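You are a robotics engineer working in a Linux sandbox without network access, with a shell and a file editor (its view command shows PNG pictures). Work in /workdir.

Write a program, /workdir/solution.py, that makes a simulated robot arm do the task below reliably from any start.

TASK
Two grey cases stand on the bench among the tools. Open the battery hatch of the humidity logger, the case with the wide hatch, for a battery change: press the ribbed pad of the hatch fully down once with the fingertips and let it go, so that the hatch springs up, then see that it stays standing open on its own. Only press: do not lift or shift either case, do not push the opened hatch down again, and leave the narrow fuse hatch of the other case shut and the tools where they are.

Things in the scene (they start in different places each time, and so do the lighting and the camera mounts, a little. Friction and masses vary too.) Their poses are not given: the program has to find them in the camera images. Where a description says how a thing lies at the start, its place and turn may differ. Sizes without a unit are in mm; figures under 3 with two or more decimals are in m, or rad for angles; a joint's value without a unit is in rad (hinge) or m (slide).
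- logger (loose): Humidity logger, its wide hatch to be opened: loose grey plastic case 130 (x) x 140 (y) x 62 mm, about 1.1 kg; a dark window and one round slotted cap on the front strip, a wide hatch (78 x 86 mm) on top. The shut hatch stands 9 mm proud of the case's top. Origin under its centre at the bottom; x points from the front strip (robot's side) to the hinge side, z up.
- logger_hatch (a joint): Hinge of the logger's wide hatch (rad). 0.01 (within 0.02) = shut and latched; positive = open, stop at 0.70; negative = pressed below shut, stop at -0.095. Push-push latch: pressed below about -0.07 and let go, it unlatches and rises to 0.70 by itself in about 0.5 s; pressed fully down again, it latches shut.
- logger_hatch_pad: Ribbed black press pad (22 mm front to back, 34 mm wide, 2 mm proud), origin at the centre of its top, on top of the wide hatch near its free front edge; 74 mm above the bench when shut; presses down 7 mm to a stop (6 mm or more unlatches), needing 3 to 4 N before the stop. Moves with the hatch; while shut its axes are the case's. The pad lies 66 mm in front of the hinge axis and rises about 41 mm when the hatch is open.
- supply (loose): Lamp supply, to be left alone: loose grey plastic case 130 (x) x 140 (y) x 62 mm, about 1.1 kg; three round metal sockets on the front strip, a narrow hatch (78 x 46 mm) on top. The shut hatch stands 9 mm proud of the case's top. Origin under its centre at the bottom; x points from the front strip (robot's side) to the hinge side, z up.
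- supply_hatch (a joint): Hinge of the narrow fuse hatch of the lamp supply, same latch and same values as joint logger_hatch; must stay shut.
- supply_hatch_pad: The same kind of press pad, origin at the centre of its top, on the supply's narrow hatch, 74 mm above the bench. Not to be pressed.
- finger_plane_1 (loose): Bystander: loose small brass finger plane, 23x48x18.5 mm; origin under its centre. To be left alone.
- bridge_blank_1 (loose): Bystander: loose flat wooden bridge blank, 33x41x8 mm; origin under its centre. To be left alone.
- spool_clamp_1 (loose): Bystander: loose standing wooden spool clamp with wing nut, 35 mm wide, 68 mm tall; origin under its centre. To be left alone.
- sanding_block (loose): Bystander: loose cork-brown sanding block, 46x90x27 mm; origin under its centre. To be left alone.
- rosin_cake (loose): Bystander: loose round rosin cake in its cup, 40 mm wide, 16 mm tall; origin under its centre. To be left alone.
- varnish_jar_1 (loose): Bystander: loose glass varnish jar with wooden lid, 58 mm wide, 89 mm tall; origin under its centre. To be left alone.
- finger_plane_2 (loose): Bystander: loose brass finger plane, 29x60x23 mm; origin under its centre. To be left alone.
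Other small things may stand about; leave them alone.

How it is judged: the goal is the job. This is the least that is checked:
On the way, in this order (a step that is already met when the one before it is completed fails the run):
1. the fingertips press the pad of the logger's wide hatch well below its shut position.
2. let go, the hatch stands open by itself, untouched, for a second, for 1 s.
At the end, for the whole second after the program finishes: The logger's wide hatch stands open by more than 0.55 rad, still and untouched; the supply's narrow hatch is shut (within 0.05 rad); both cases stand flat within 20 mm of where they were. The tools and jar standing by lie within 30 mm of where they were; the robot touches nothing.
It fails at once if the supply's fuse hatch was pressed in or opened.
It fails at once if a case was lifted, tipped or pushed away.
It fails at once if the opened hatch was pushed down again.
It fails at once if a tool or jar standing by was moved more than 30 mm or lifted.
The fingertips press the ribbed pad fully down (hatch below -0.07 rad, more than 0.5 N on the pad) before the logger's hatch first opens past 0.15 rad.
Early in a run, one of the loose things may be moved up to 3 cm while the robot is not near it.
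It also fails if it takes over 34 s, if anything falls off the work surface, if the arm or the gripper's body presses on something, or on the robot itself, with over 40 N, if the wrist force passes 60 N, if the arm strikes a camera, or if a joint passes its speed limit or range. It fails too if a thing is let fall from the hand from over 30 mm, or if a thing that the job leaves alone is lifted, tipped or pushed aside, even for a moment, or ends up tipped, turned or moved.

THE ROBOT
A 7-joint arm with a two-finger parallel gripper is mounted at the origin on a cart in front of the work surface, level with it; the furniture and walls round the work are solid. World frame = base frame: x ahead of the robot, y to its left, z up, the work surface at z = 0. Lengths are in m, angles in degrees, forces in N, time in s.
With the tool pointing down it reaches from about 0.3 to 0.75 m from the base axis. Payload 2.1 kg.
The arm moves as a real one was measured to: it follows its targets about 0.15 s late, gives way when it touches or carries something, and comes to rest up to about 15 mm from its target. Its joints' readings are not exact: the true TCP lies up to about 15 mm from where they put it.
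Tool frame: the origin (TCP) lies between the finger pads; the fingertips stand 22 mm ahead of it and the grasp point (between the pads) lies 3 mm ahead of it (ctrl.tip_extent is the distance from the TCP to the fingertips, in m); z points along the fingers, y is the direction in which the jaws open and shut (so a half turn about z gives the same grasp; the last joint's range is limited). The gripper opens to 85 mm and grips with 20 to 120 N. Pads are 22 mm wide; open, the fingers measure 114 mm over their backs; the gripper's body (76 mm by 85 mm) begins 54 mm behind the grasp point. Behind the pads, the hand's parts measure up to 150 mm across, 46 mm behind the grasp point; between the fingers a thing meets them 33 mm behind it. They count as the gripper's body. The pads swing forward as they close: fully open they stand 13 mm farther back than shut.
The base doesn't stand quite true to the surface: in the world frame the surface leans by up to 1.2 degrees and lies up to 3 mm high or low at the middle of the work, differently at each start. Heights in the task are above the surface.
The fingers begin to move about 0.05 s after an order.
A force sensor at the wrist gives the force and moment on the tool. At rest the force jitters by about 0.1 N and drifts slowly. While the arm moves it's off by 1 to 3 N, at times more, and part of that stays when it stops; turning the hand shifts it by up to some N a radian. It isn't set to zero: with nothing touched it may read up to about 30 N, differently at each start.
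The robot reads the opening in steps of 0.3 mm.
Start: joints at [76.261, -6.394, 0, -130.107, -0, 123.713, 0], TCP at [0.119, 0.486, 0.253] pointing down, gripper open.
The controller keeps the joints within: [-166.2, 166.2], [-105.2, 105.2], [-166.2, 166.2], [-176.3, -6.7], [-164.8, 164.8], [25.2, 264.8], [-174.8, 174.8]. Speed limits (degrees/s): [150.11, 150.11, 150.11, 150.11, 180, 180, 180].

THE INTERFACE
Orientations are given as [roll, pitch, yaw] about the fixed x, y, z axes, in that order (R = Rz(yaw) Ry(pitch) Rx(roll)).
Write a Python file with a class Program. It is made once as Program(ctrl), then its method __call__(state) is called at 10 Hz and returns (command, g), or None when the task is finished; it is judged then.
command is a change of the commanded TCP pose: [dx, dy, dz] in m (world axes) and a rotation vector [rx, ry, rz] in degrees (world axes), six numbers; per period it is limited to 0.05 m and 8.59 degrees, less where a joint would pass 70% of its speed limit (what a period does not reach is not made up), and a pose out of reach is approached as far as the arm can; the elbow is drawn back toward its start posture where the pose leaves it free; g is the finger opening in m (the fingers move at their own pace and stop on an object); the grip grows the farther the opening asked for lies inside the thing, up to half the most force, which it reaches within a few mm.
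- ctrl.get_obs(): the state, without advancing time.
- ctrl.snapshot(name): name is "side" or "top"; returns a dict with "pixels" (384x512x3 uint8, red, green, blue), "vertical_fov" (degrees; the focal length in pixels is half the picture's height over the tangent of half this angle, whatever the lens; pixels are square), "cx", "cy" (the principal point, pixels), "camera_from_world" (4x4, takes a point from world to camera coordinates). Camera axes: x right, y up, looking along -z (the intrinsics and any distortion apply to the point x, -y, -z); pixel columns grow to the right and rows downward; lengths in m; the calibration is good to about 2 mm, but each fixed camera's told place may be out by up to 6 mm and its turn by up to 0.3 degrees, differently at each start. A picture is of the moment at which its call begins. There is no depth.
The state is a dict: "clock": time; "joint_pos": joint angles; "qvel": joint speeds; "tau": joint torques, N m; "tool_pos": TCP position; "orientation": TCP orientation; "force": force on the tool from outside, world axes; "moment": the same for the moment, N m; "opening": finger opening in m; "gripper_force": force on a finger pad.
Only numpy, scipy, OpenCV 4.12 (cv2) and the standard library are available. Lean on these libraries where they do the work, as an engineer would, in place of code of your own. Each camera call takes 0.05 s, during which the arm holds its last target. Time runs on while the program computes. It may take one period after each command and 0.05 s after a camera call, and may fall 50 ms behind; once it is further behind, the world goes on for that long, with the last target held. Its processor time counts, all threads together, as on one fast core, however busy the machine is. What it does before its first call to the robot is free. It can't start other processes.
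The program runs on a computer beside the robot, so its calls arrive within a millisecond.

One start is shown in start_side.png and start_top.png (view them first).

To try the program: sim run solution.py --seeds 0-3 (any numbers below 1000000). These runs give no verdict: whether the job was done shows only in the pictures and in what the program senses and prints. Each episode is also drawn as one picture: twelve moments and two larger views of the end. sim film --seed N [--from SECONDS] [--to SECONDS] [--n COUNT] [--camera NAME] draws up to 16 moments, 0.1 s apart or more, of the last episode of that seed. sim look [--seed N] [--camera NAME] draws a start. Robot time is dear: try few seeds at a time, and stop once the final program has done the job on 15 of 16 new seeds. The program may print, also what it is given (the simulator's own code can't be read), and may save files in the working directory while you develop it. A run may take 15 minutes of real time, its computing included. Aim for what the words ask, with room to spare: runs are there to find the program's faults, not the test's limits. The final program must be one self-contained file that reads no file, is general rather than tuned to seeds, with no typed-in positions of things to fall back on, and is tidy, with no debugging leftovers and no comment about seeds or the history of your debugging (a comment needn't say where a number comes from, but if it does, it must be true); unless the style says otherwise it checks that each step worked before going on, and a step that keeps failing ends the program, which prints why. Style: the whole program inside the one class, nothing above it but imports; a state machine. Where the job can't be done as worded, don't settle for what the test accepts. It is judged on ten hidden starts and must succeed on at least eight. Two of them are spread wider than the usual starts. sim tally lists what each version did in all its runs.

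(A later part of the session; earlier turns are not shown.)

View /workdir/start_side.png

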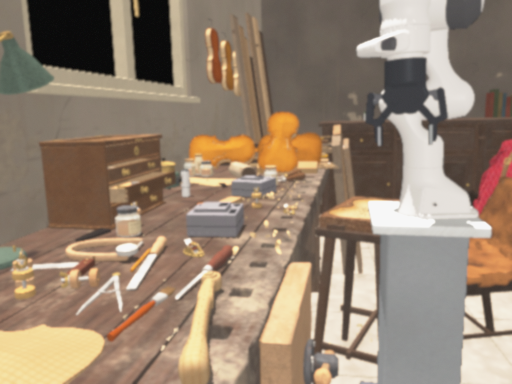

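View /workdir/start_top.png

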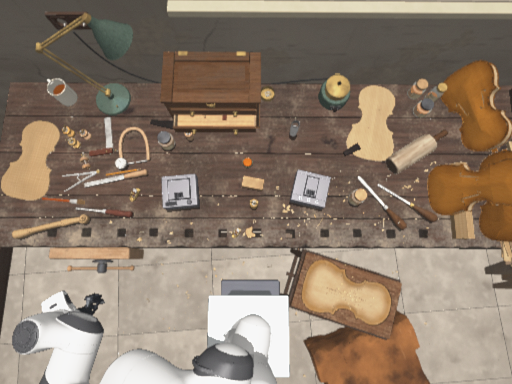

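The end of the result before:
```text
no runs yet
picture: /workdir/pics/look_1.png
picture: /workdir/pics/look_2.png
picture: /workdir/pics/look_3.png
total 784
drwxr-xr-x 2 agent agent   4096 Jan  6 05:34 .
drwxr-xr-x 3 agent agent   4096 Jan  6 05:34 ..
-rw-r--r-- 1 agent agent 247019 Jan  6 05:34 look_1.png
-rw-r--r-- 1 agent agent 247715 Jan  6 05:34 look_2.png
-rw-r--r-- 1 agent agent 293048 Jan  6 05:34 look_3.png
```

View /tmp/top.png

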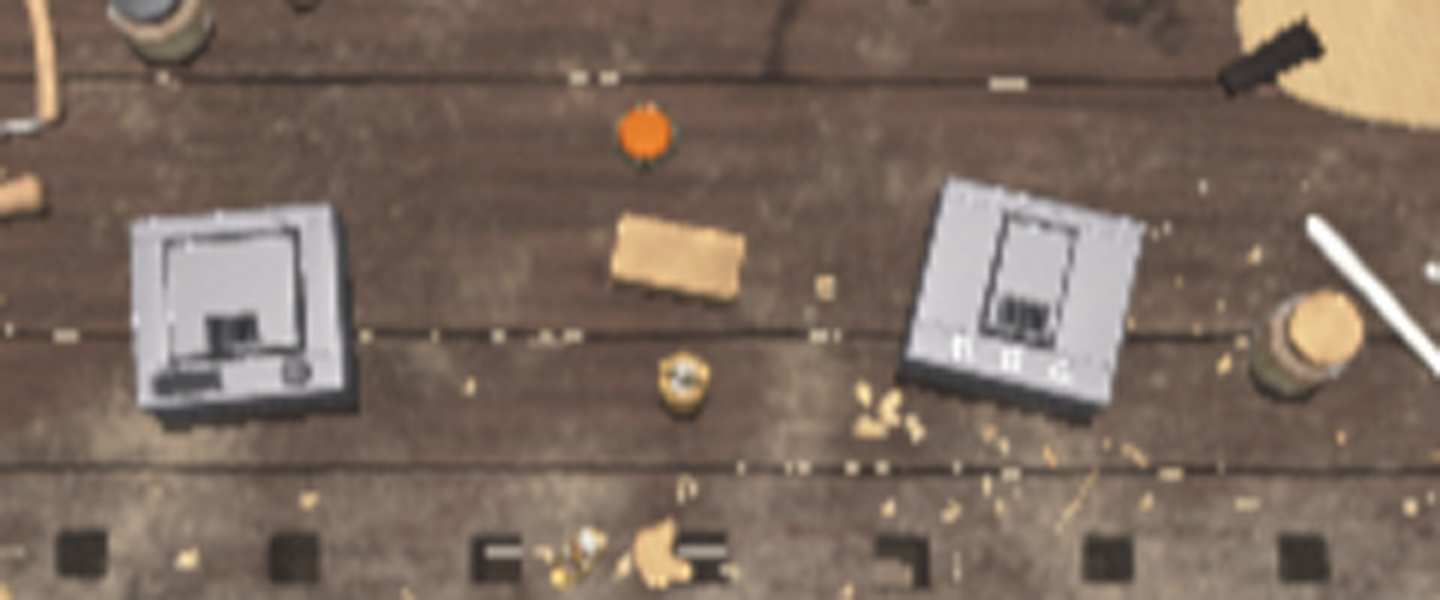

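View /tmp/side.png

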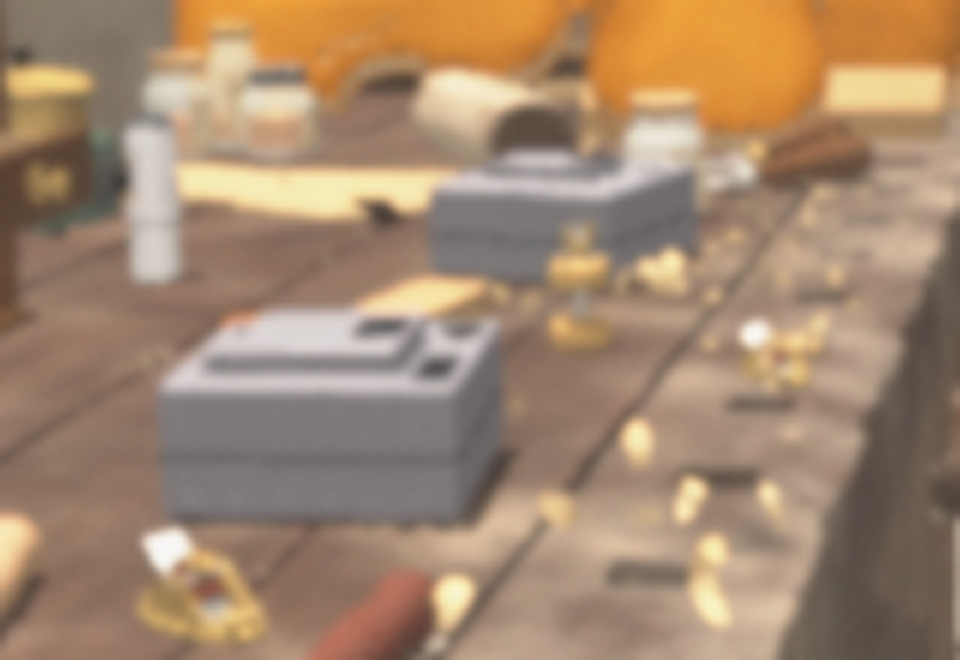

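```bash
cd /workdir; mkdir -p dev; for s in $(seq 0 23); do for c in top side; do p=$(sim look --seed $s --camera $c | awk '{print $2}'); cp $p dev/look_${c}_$s.png; done; done; python3 -c "
import cv2,numpy as np
ims=[cv2.imread(f'dev/look_top_{s}.png') for s in range(24)]
print(ims[0].shape)
ims=[cv2.resize(i[110:260,110:400],None,fx=1.6,fy=1.6,interpolation=cv2.INTER_CUBIC) for i in ims]
cv2.imwrite('/tmp/top.png',np.vstack([np.hstack(ims[i:i+4]) for i in range(0,24,4)]))
ims=[cv2.imread(f'dev/look_side_{s}.png') for s in range(24)]
ims=[cv2.resize(i[130:280,110:400],None,fx=1.6,fy=1.6,interpolation=cv2.INTER_CUBIC) for i in ims]
cv2.imwrite('/tmp/side.png',np.vstack([np.hstack(ims[i:i+4]) for i in range(0,24,4)]))
"; sim tally
```

View /tmp/top.png

View /tmp/side.png

```text
(384, 512, 3)
no runs yet
```

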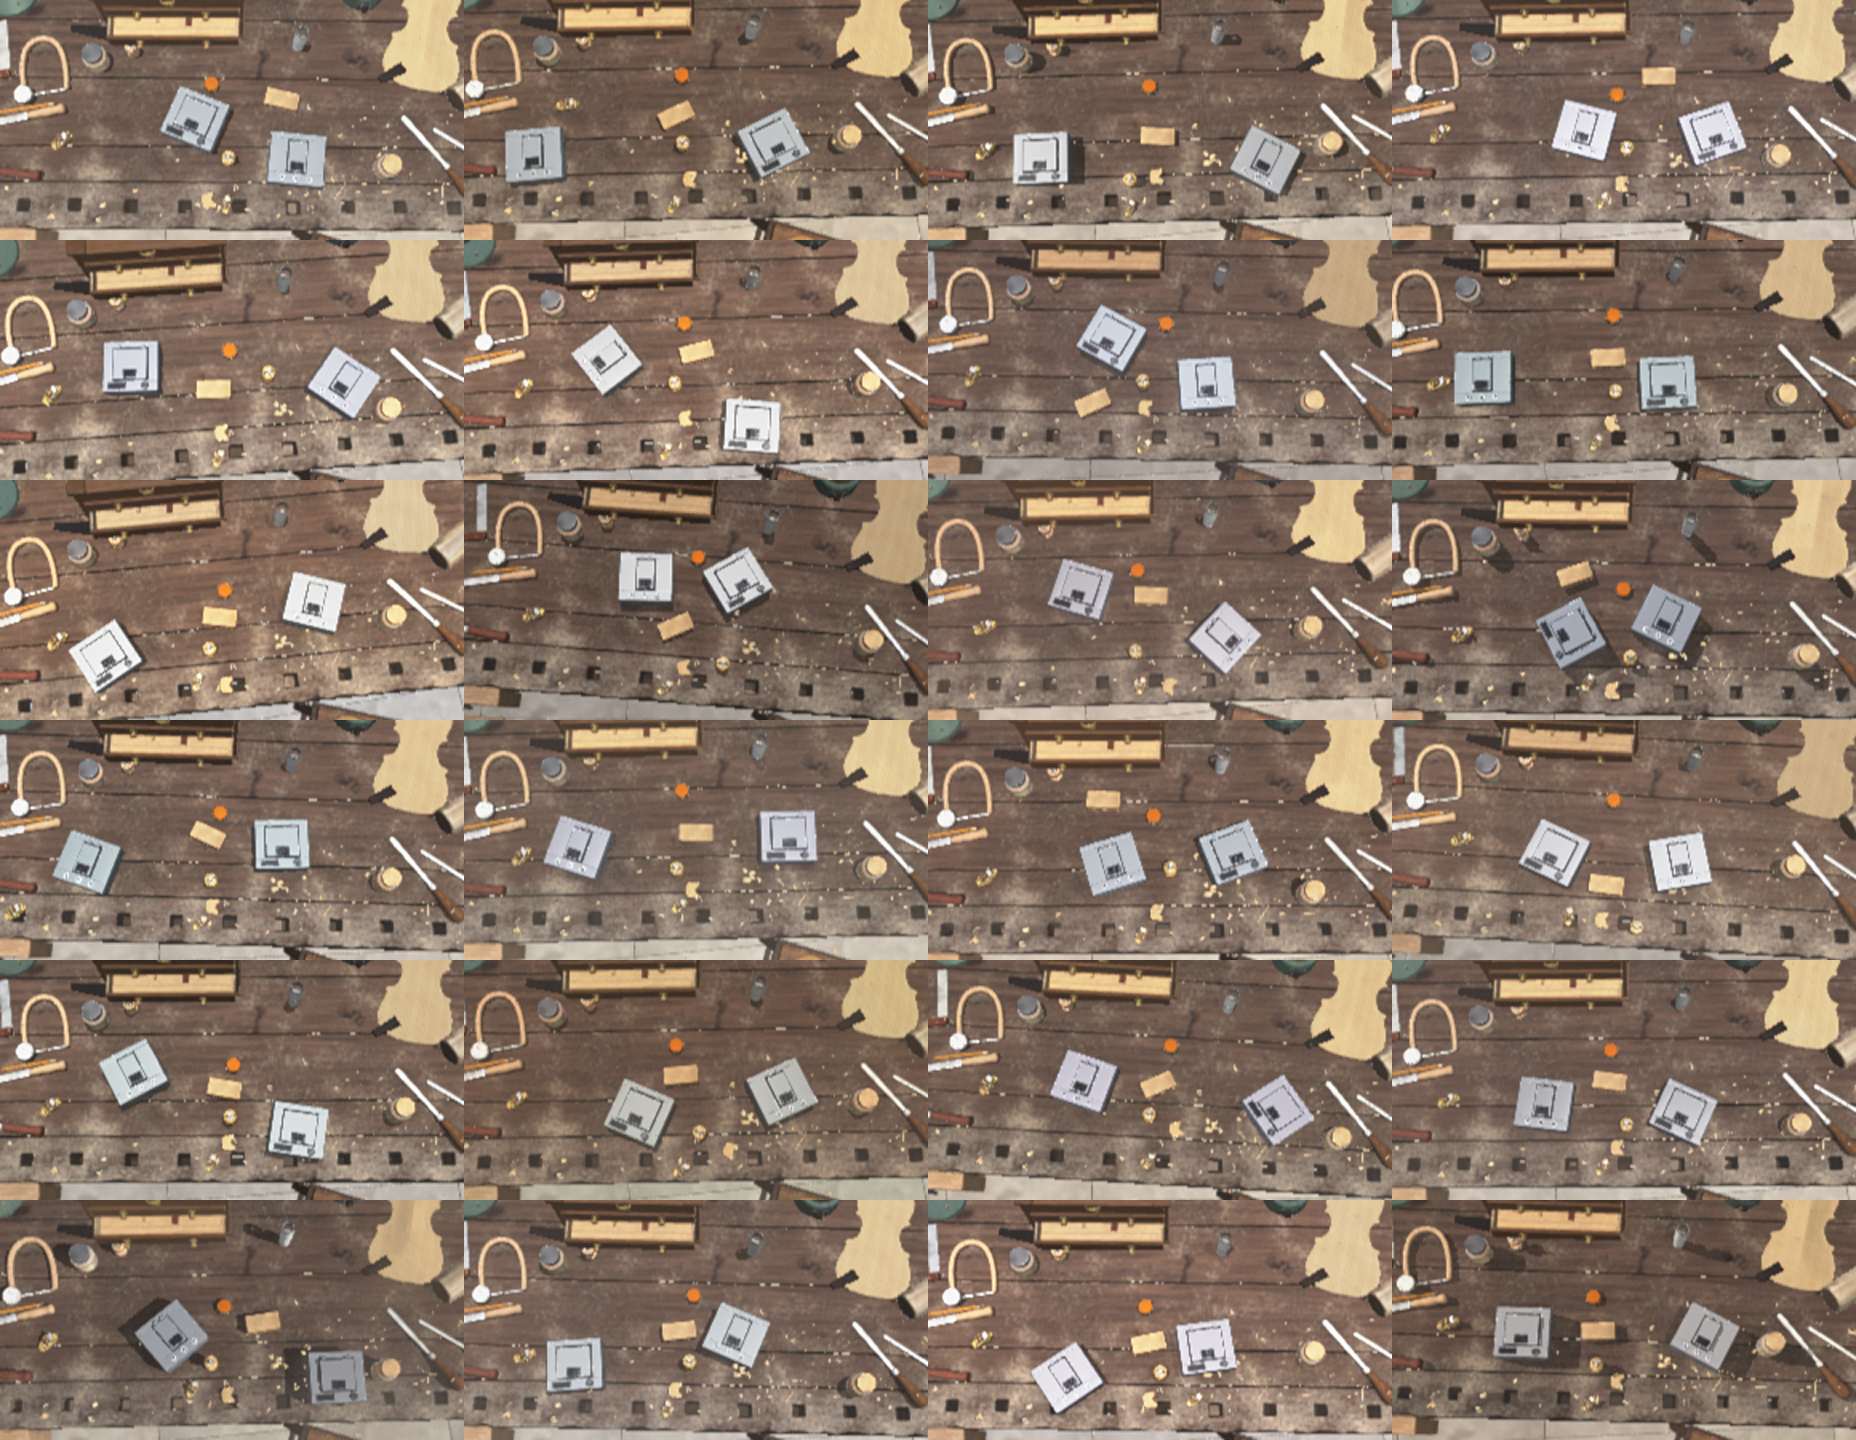

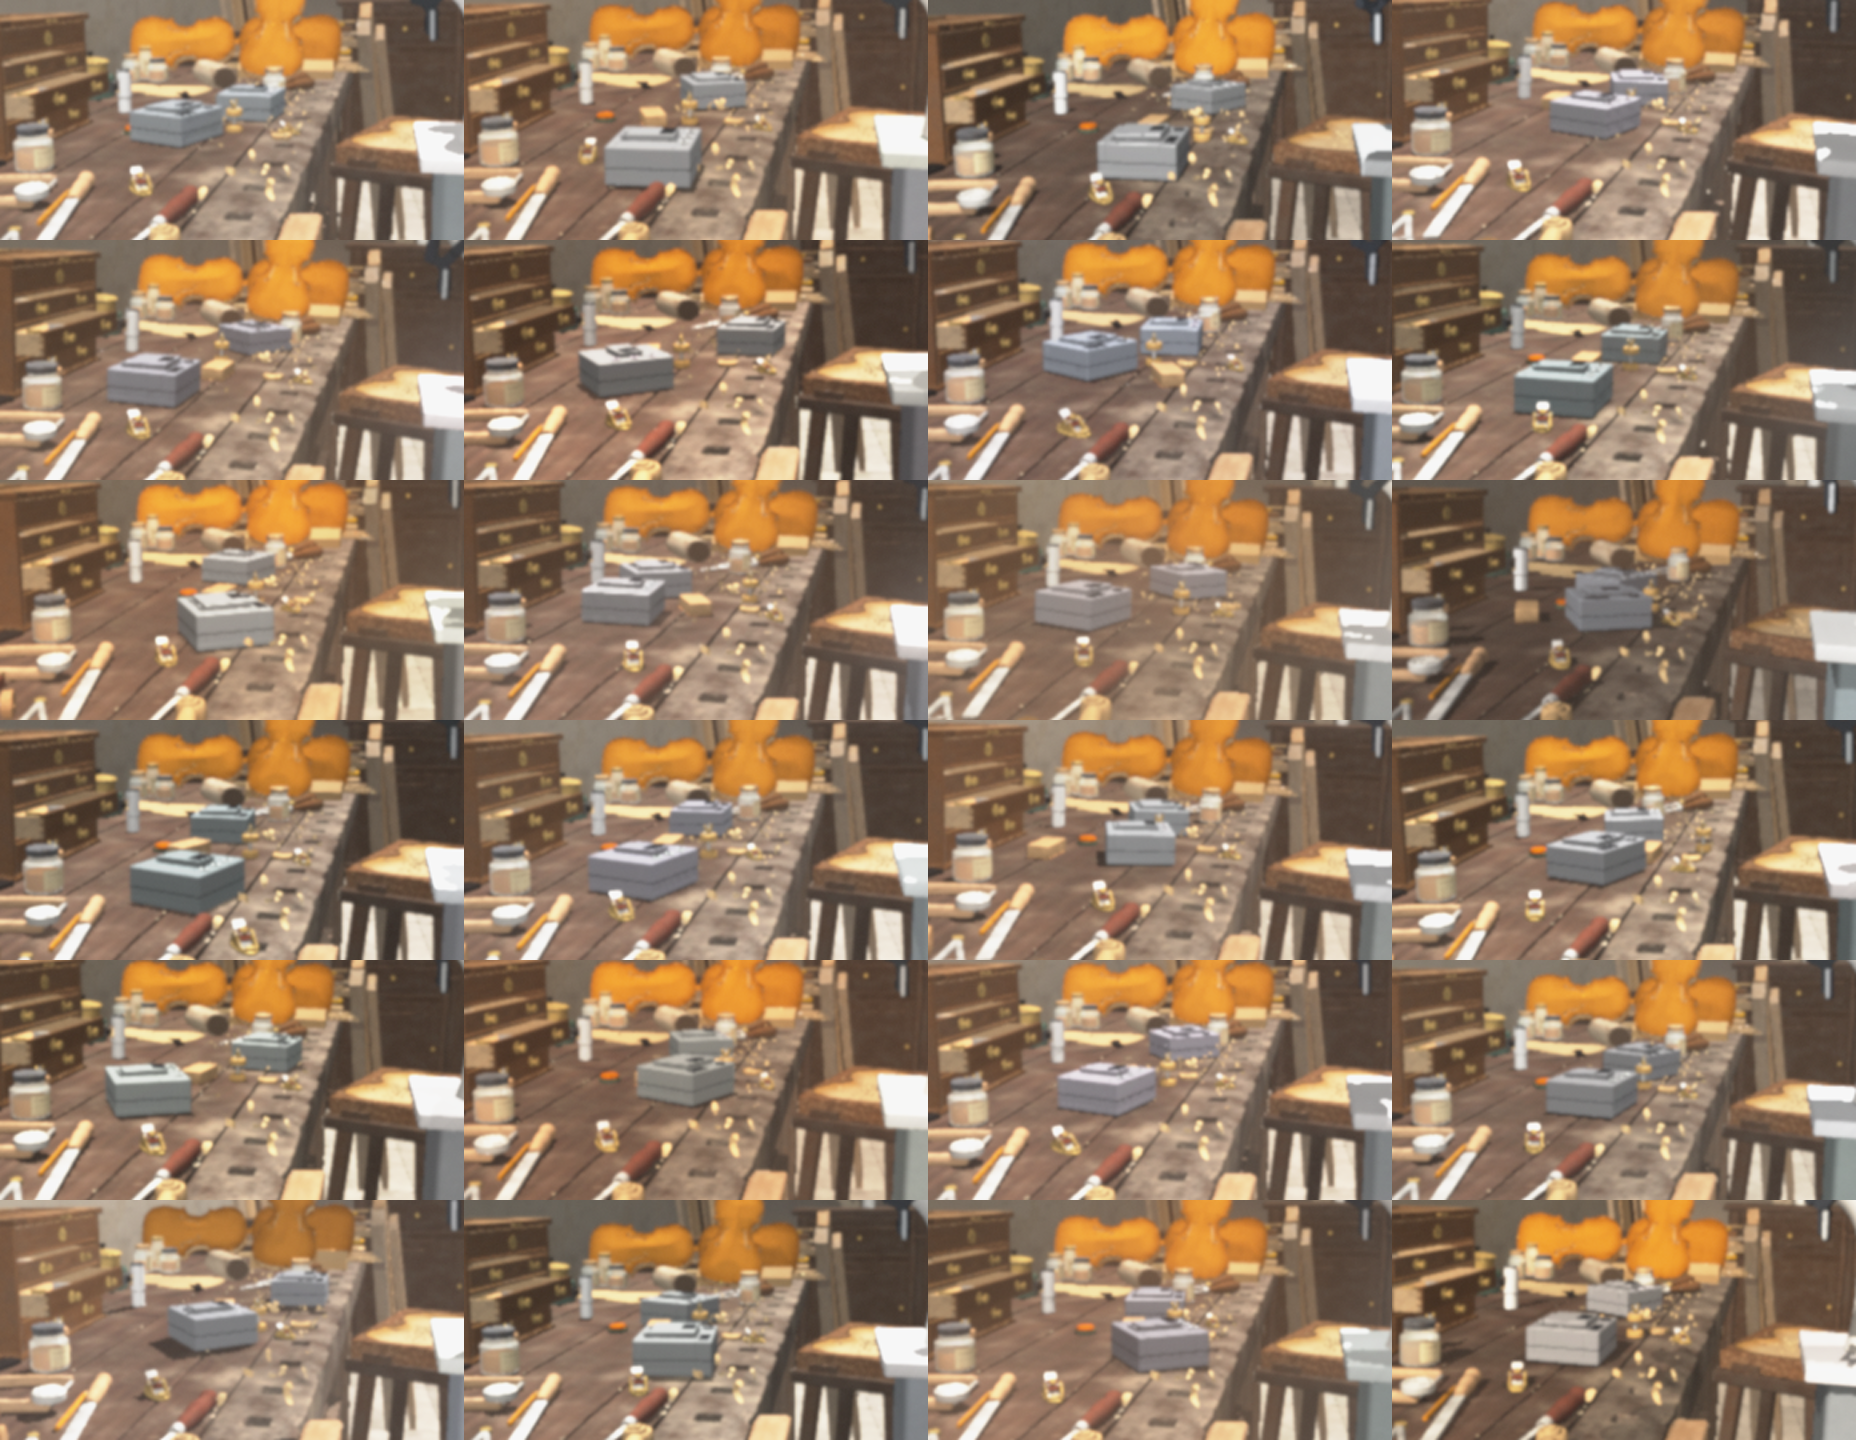

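```bash
cd /workdir; cat > dev/probe.py <<'E'
import numpy as np, pickle
from scipy.spatial.transform import Rotation as R
class Program:
    def __init__(s,ctrl):
        s.c=ctrl; st=ctrl.get_obs(); print(st, ctrl.tip_extent, [a for a in dir(ctrl) if a[0]!='_'])
        s.p=np.array(st['tool_pos']); s.R=R.from_euler('xyz',st['orientation'],degrees=True)
        s.log=[]; s.shots=[]; s.i=0; s.wait=0
        D=R.from_euler('x',180,degrees=True)
        def o(yaw,tilt=(0,0,0)): return R.from_rotvec(tilt,degrees=True)*R.from_euler('z',yaw,degrees=True)*D
        s.w=[([.45,.2,.25],o(0)),([.5,.2,.15],o(0)),([.5,-.2,.15],o(0)),([.5,-.2,.15],o(0,(0,-30,0))),([.5,-.2,.15],o(90,(0,-30,0))),([.5,-.2,.15],o(90)),([.5,.2,.15],o(90)),([.5,.2,.15],o(90,(0,-30,0))),([.5,.2,.15],o(0,(0,-30,0)))]
        s.shot(st)
        for k in ('top','side'): print({a:b for a,b in s.shots[0][k].items() if a!='pixels'})
    def shot(s,st):
        s.shots.append(dict(st=st,top=s.c.snapshot('top'),side=s.c.snapshot('side'),p=s.p.copy()))
    def __call__(s,st):
        s.log.append((st,s.p.copy()))
        if s.i>=len(s.w):
            pickle.dump((s.log,s.shots),open('dev/probe.pkl','wb')); return None
        p,r=s.w[s.i]; d=np.array(p)-s.p; e=(r*s.R.inv()).as_rotvec(degrees=True)
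        n=max(np.linalg.norm(d)/.025,np.linalg.norm(e)/5,1)
        d/=n;e/=n; s.p+=d; s.R=R.from_rotvec(e,degrees=True)*s.R
        if n==1:
            s.wait+=1
            if s.wait>10:
                s.shot(st); s.i+=1; s.wait=0
                print(round(st['clock'],1),np.round((st['tool_pos']-s.p)*1000,1),np.round(st['orientation'],1),np.round(st['force'],1),np.round(st['joint_pos']))
        return np.r_[d,e],0.0
E
sim run dev/probe.py --seeds 1; python3 -c "
import pickle,cv2,numpy as np
log,sh=pickle.load(open('dev/probe.pkl','rb'))
for k in ('top','side'):
    print(np.linalg.inv(sh[0][k]['camera_from_world']))
    ims=[cv2.resize(s[k]['pixels'][(110 if k=='top' else 80):(290 if k=='top' else 260),140:380,::-1],None,fx=2.6,fy=2.6,interpolation=cv2.INTER_CUBIC) for s in sh[1:]]
    cv2.imwrite(f'/tmp/{k}.png',np.vstack([np.hstack(ims[i:i+3]) for i in (0,3,6)]))
"
```

View /tmp/top.png

View /tmp/side.png

```text
seed 1: ran (22.5 s)
  peaks (forces smoothed over 0.04 s; joint_speed as a share of its limit): {'wrist_N': 2.81, 'joint_speed': 0.7}
  printed:
    {'clock': 0.0, 'joint_pos': array([ 7.62607082e+01, -6.07991143e+00,  4.03659519e-03, -1.30067192e+02,
            4.55276315e-05,  1.23722107e+02, -7.12459925e-05]), 'qvel': array([-0.05132481, -0.00867321,  0.04080617,  0.02006932,  0.03130802,
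            0.02115432,  0.03573525]), 'tau': array([ -0.49746015, -27.915715  ,  -0.56768221,  23.65789038,
             0.70359095,   2.59532692,  -0.04340002]), 'tool_pos': array([0.11869158, 0.48559084, 0.2509025 ]), 'orientation': array([179.99961054,   0.26517316,  76.26476605]), 'force': array([ 0.69206155, -4.68290967, -2.08908598]), 'moment': array([-0.05171845,  0.0058008 , -0.04698093]), 'gripper_force': 0.0, 'opening': 0.085428} 0.022 ['PlanningError', 'get_obs', 'snapshot', 'tip_extent']
    {'vertical_fov': 61.08281813439649, 'cx': 255.56820360203625, 'cy': 194.9772051966944, 'camera_from_world': array([[-0.01896672, -0.99980806,  0.0049091 , -0.02313847],
           [ 0.98767262, -0.017973  ,  0.15549846, -0.54671305],
           [-0.15538038,  0.00779788,  0.98782394, -1.29200866],
           [ 0.        ,  0.        ,  0.        ,  1.        ]])}
    {'vertical_fov': 48.259718616016634, 'cx': 248.74758682100605, 'cy': 186.22197348721892, 'camera_from_world': array([[-0.97690505, -0.2134943 ,  0.00875863,  0.52772947],
           [ 0.04531448, -0.16694291,  0.9849247 , -0.09488614],
           [-0.20881362,  0.9625748 ,  0.17276175, -1.34217951],
           [ 0.        ,  0.        ,  0.        ,  1.        ]])}
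    2.8 [-1.6 -2.8 -0.5] [179.3  -0.3   1.3] [-1.1 -4.4 -2.1] [  38.   -8.  -14. -132.   -3.  124.   25.]
    4.4 [ 1.5 -0.7 -3.3] [179.1  -0.4  -0.4] [-1.2 -4.5 -2. ] [  31.    9.   -9. -128.    1.  137.   22.]
    7.2 [-0.9  0.1 -1.5] [179.6  -0.4  -0. ] [-1.2 -4.6 -2.1] [  -7.    9.  -15. -129.    3.  138.  -24.]
    8.9 [ 2.9  1.4 -3.8] [-178.7  -26.2   -0.4] [-1.5 -4.5 -2.5] [ -15.    3.   -4. -144.   51.  168.  -67.]
    11.8 [ 3.2  3.1 -2.4] [151.2   1.   88.6] [ 0.4 -4.6 -1.7] [ -20.    3.    4. -145.   60.  173. -163.]
    13.5 [7.3 2.8 1.7] [172.9   1.6  90.9] [ 0.8 -4.3 -1.7] [ -19.    6.   -2. -134.    3.  147. -115.]
    16.3 [6.8 3.4 1.4] [173.3   0.8  90.6] [ 0.7 -4.2 -1.9] [  11.    7.   11. -132.   -8.  145.  -62.]
    18.0 [ 8.6  0.5 -0.8] [149.1   2.9  89.1] [ 0.2 -4.1 -1.6] [  18.    4.    1. -142.  -68.  166.   -7.]
    21.0 [12.5  1.7  2. ] [177.  -27.5   1.9] [-1.4 -4.7 -2.5] [  21.    4.   -2. -142.  -53.  166.   68.]
seed 1 drawn, picture: /workdir/pics/film_1_1.png
1 run
[[-0.01896672  0.98767262 -0.15538038  0.33878185]
 [-0.99980806 -0.017973    0.00779788 -0.02288517]
 [ 0.0049091   0.15549846  0.98782394  1.36140371]
 [ 0.          0.          0.          1.        ]]
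[[-0.97690505  0.04531448 -0.20881362  0.23957594]
 [-0.2134943  -0.16694291  0.9625748   1.38877484]
 [ 0.00875863  0.9849247   0.17276175  0.3207108 ]
 [ 0.          0.          0.          1.        ]]
```

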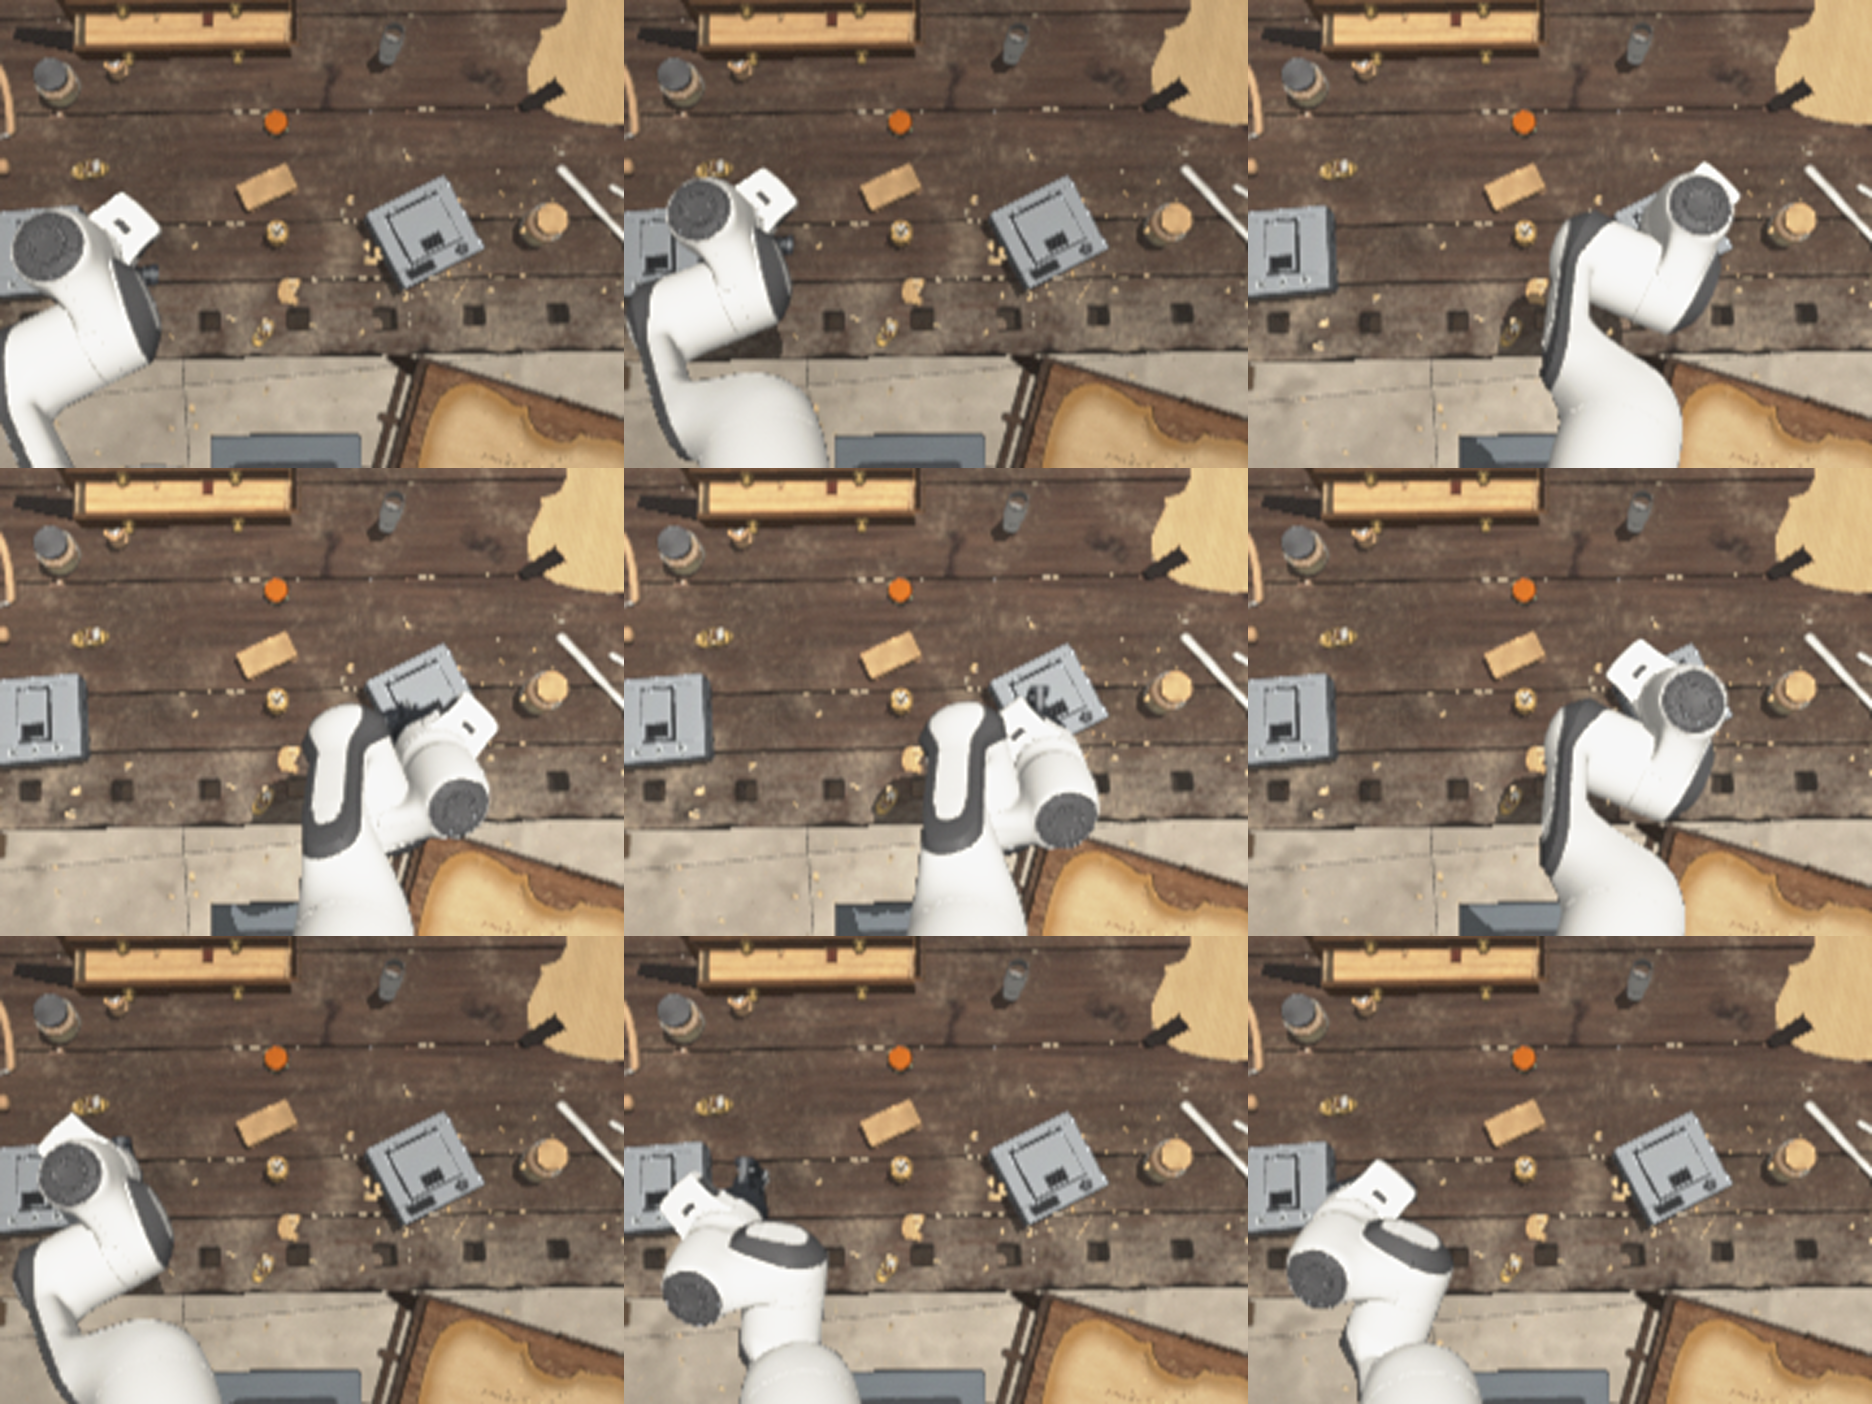

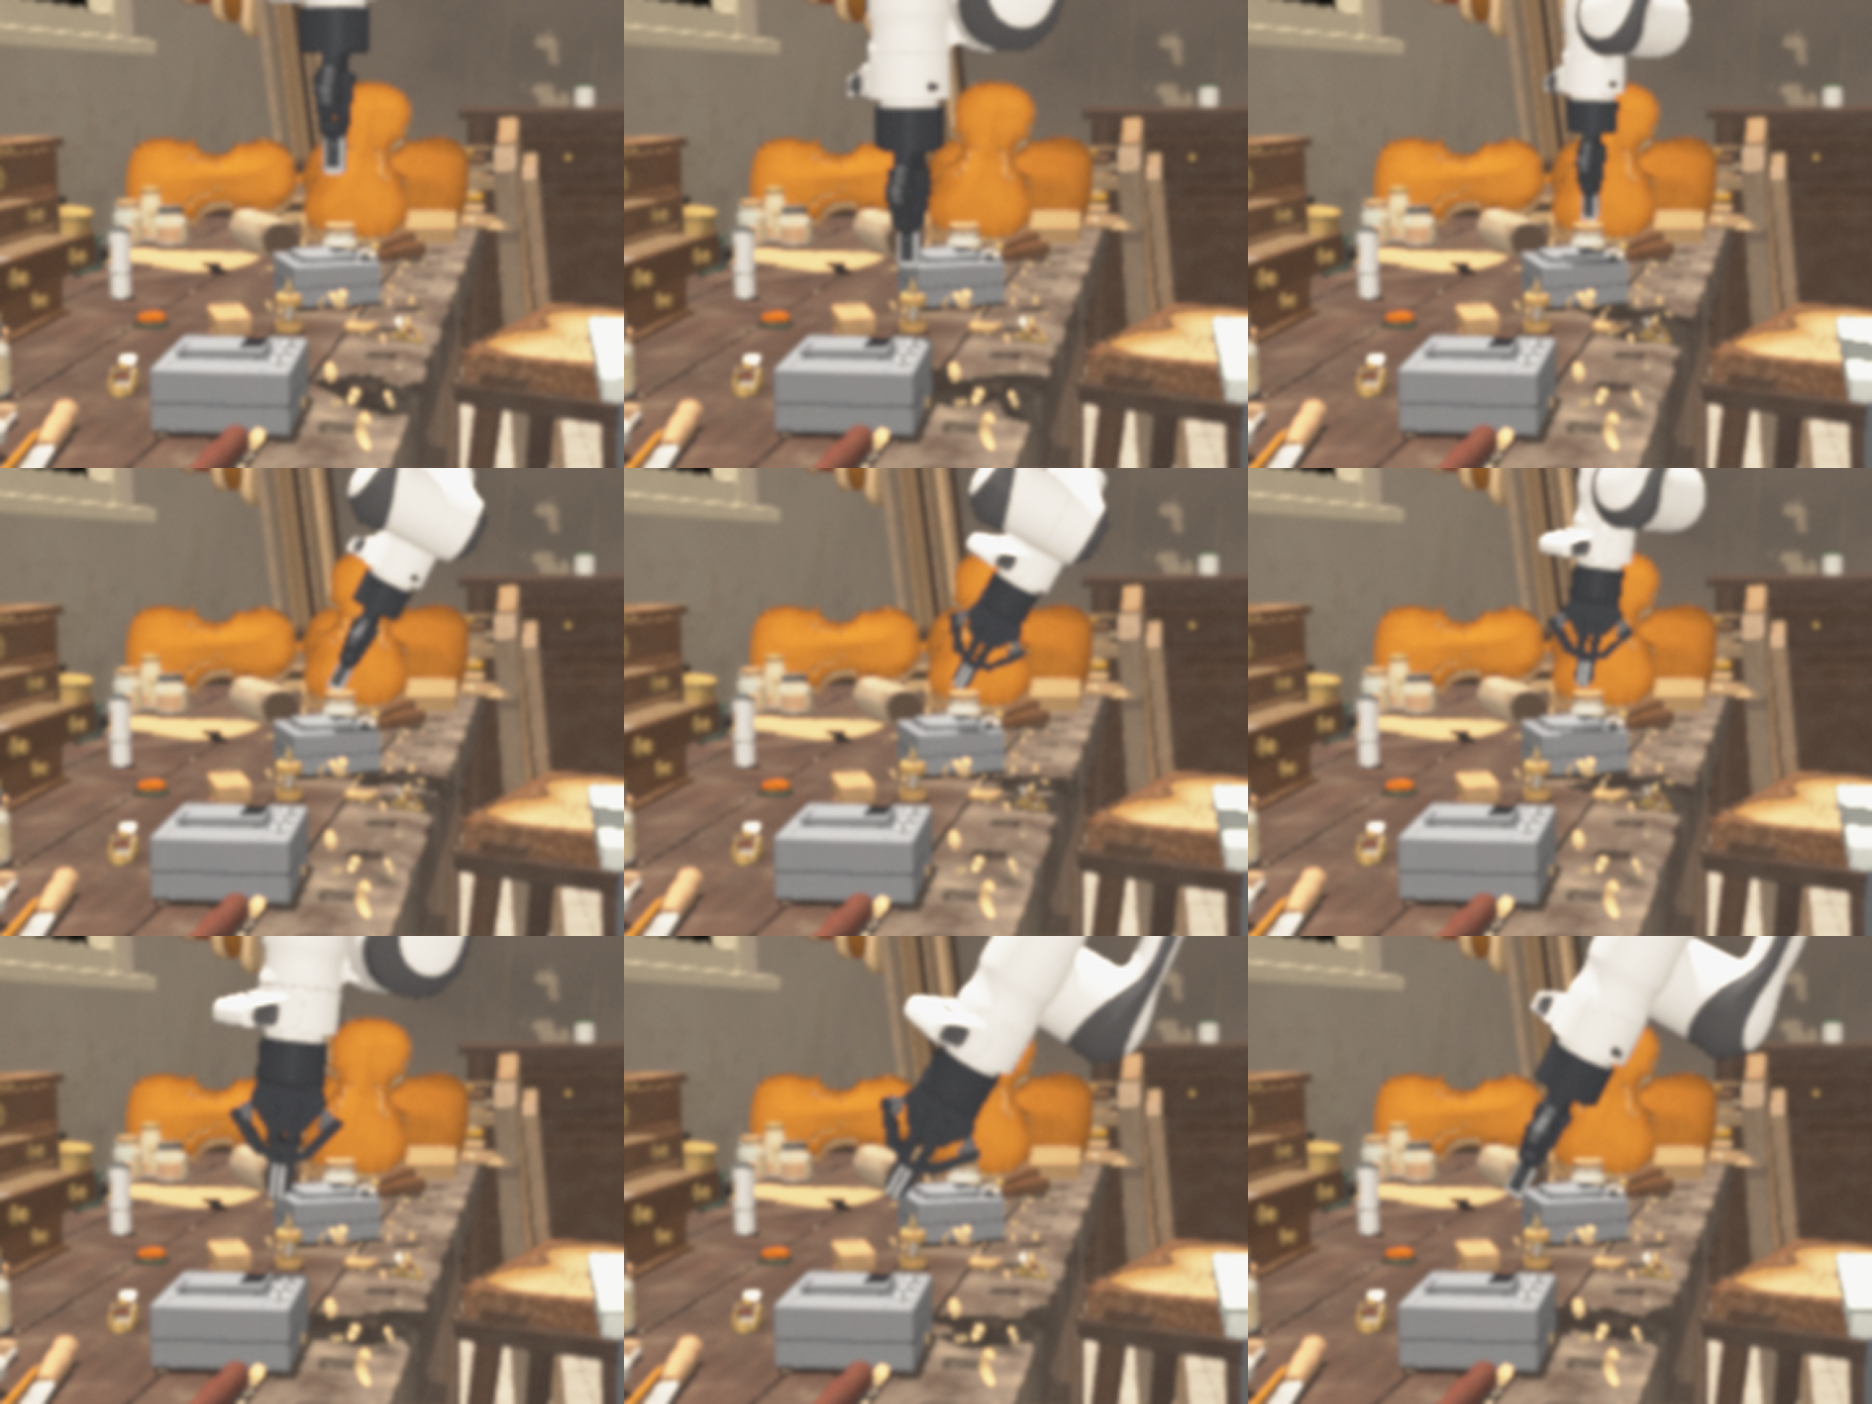

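View /workdir/pics/film_1_1.png

```bash
cd /workdir; sim look --seed 1 --camera foo; cat > dev/avg.py <<'E'
import pickle,cv2,numpy as np
from scipy.optimize import minimize
log,sh=pickle.load(open('dev/probe.pkl','rb')); cam=sh[0]['top']
def proj(P):
    T=cam['camera_from_world']; q=P@T[:3,:3].T+T[:3,3]; f=192/np.tan(np.radians(cam['vertical_fov']/2))
    return np.stack([cam['cx']+f*q[...,0]/-q[...,2],cam['cy']-f*q[...,1]/-q[...,2]],-1).astype('f4')
def patch(im,p,res=.001,h=.09,z=.064):
    a=np.arange(h,-h-1e-9,-res); X,Y=np.meshgrid(a,a,indexing='ij'); c,s=np.cos(p[2]),np.sin(p[2])
    k=p[3] if len(p)>3 else 1
    P=np.stack([p[0]+k*(c*X-s*Y),p[1]+k*(s*X+c*Y),X*0+z],-1)
    return cv2.remap(im,proj(P),None,cv2.INTER_CUBIC),X,Y
L=[];S=[];sheet=[]
for sd in range(24):
    im=cv2.imread(f'dev/look_top_{sd}.png'); f=im.astype('f4')
    m=((f[...,0]>0.9*f[...,2])&(f[...,0]>70)).astype('u1'); m[:130]=0;m[240:]=0;m[:,:130]=0;m[:,380:]=0
    m=cv2.morphologyEx(cv2.morphologyEx(m,cv2.MORPH_CLOSE,np.ones((3,3))),cv2.MORPH_OPEN,np.ones((3,3)))
    cs=sorted(cv2.findContours(m,0,1)[0],key=cv2.contourArea)[-2:]
    for c in cs:
        (u,v),_,an=cv2.minAreaRect(c)
        p0=minimize(lambda p:((proj(np.array([p[0],p[1],.064])).astype(float)-(u,v))**2).sum(),[.5,0],method='Nelder-Mead').x
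        best=None
        for w in (.043,.023):
          for k in range(-2,2):
            def cost(p):
                I,X,Y=patch(f[...,0],p,.002)
                def box(x0,x1,y0,y1): return np.clip((np.minimum(np.minimum(X-x0,x1-X),np.minimum(Y-y0,y1-Y)))/.005+.5,0,1)
                T=box(-.065,.065,-.07,.07)-box(-.028,-.006,-.017,.017)-.5*(box(-.034,.052,-w-.003,w+.003)-box(-.031,.049,-w,w))
                return -np.corrcoef(I.ravel(),T.ravel())[0,1]
            x=np.array([*p0,np.radians(-an-90*k),1])
            if cost(x)>-.6: continue
            r=minimize(cost,x,method='Nelder-Mead',options=dict(initial_simplex=np.vstack([x,x+np.diag([.003,.003,.04,.02])]),xatol=2e-4,fatol=1e-4))
            if best is None or r.fun<best[0]: best=(r.fun,w,r.x)
        if best is None: continue
        print(sd,np.round(best[0],2),best[1],np.round(best[2],3))
        (L if best[1]>.03 else S).append(patch(f,best[2])[0])
o=np.hstack([np.median(L,0),np.median(S,0)]); o=cv2.resize(o,None,fx=5,fy=5)
for i in range(0,181,10):
    cv2.putText(o,str(90-i),(0,i*5+6),0,.45,(0,255,255)); cv2.putText(o,str(90-i),(i*5-6,15),0,.45,(0,255,255));cv2.putText(o,str(90-i),(905+i*5-6,15),0,.45,(0,255,255))
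cv2.imwrite('/tmp/avg.png',o)
E
python3 dev/avg.py
```

View /tmp/avg.png

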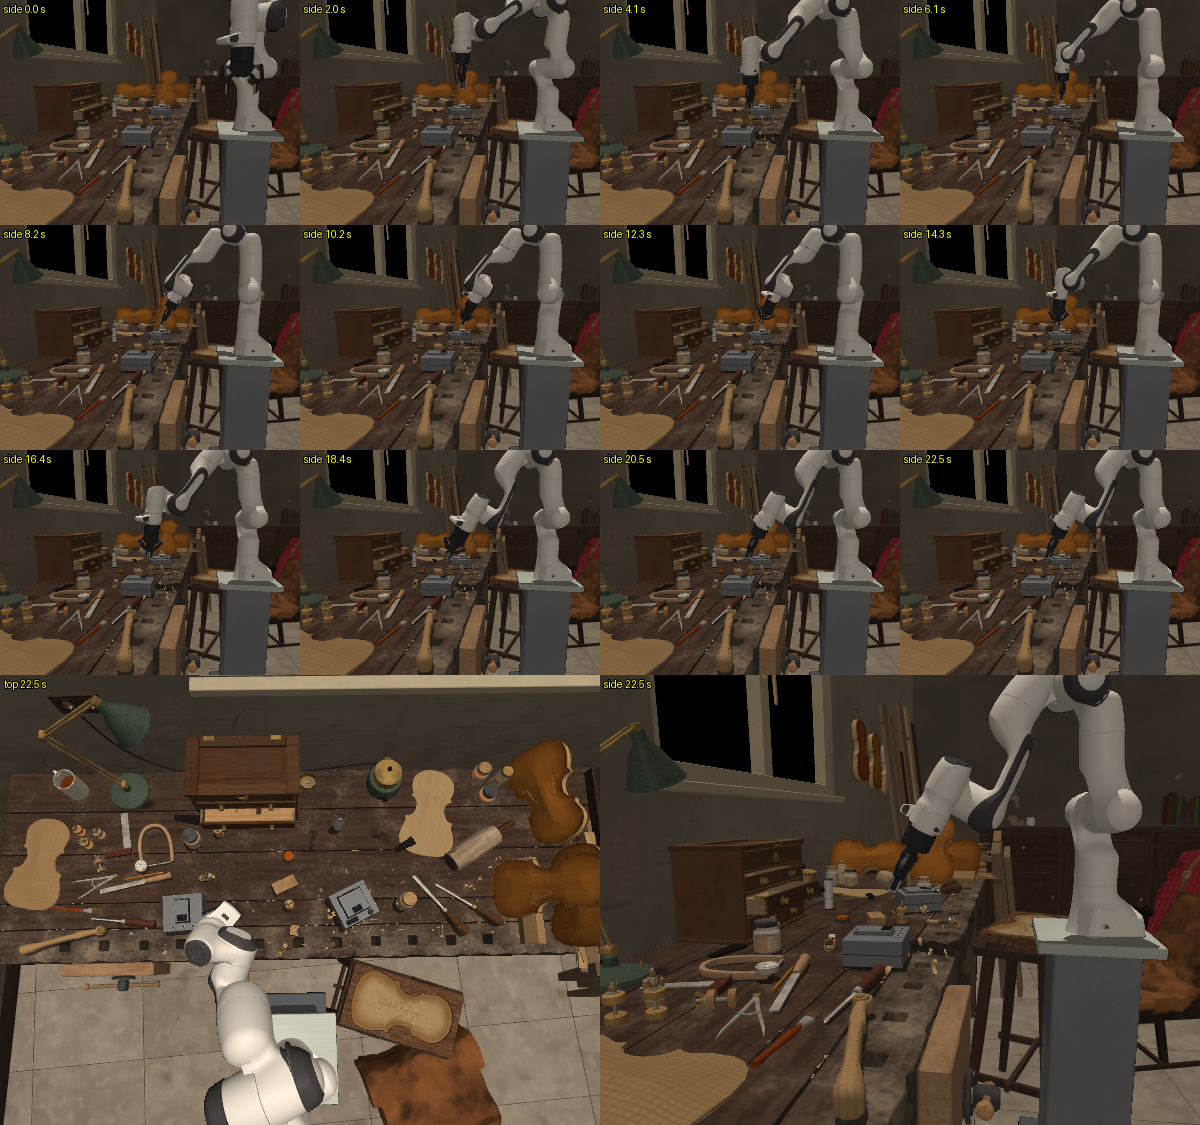

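```text
0 -0.92 0.043 [ 0.592  0.065 -0.412  0.992]
1 -0.88 0.043 [ 0.525 -0.225  0.447  0.999]
1 -0.94 0.023 [0.506 0.38  0.069 0.993]
2 -0.89 0.043 [0.495 0.272 0.018 0.968]
2 -0.94 0.023 [ 0.48  -0.292 -0.507  0.974]
3 -0.98 0.023 [ 0.562  0.071 -0.275  0.976]
3 -0.93 0.043 [ 0.549 -0.253  0.315  0.982]
4 -0.91 0.043 [0.574 0.227 0.004 0.985]
4 -0.97 0.023 [ 0.524 -0.312 -0.623  0.988]
5 -0.9 0.043 [ 0.417 -0.167 -0.092  0.968]
5 -0.96 0.023 [ 0.592  0.198 -0.923  0.959]
6 -0.93 0.043 [ 0.646  0.093 -0.529  0.971]
6 -0.97 0.023 [ 0.525 -0.146  0.049  0.972]
7 -0.9 0.043 [ 0.527 -0.14   0.03   0.991]
7 -0.94 0.023 [0.548 0.328 0.014 1.004]
8 -0.98 0.023 [ 0.578 -0.239 -0.263  0.975]
8 -0.91 0.043 [0.45  0.289 0.584 0.983]
9 -0.93 0.043 [ 0.637 -0.138  0.504  0.967]
9 -0.97 0.023 [ 0.648  0.097 -0.044  0.96 ]
11 -0.94 0.023 [ 0.537 -0.136 -0.482  0.985]
11 -0.88 0.043 [ 0.505  0.107 -1.095  0.995]
12 -0.92 0.043 [ 0.573 -0.156  0.004  0.963]
12 -0.93 0.023 [ 0.537  0.338 -0.36   0.963]
13 -0.93 0.043 [ 0.592 -0.265 -0.001  0.996]
13 -0.96 0.023 [ 0.574  0.271 -0.333  0.983]
14 -0.98 0.023 [0.528 0.091 0.286 0.988]
15 -0.96 0.023 [ 0.528 -0.17   0.156  0.986]
15 -0.92 0.043 [ 0.557  0.147 -0.471  0.988]
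16 -0.97 0.023 [0.612 0.221 0.473 0.962]
17 -0.96 0.023 [ 0.554 -0.247  0.422  0.99 ]
17 -0.91 0.043 [ 0.506  0.115 -0.427  0.993]
18 -0.97 0.023 [ 0.588  0.164 -0.362  0.966]
18 -0.9 0.043 [ 0.504 -0.326 -1.008  0.975]
19 -0.96 0.023 [ 0.529  0.173 -0.142  0.96 ]
19 -0.89 0.043 [ 0.502 -0.178 -0.453  0.965]
20 -0.95 0.023 [0.549 0.122 0.686 0.997]
20 -0.78 0.043 [ 0.436 -0.29   0.036  0.981]
21 -0.96 0.023 [ 0.547 -0.131 -0.427  0.962]
21 -0.87 0.043 [0.478 0.277 0.044 0.969]
22 -0.9 0.043 [ 0.515 -0.145  0.121  0.969]
22 -0.96 0.023 [0.445 0.206 0.581 0.964]
23 -0.9 0.043 [ 0.559  0.228 -0.053  0.984]
23 -0.95 0.023 [ 0.542 -0.234 -0.515  0.971]
refused: cameras: side, top
[ WARN:0@18.693] global loadsave.cpp:1063 imwrite_ Unsupported depth image for selected encoder is fallbacked to CV_8U.
```

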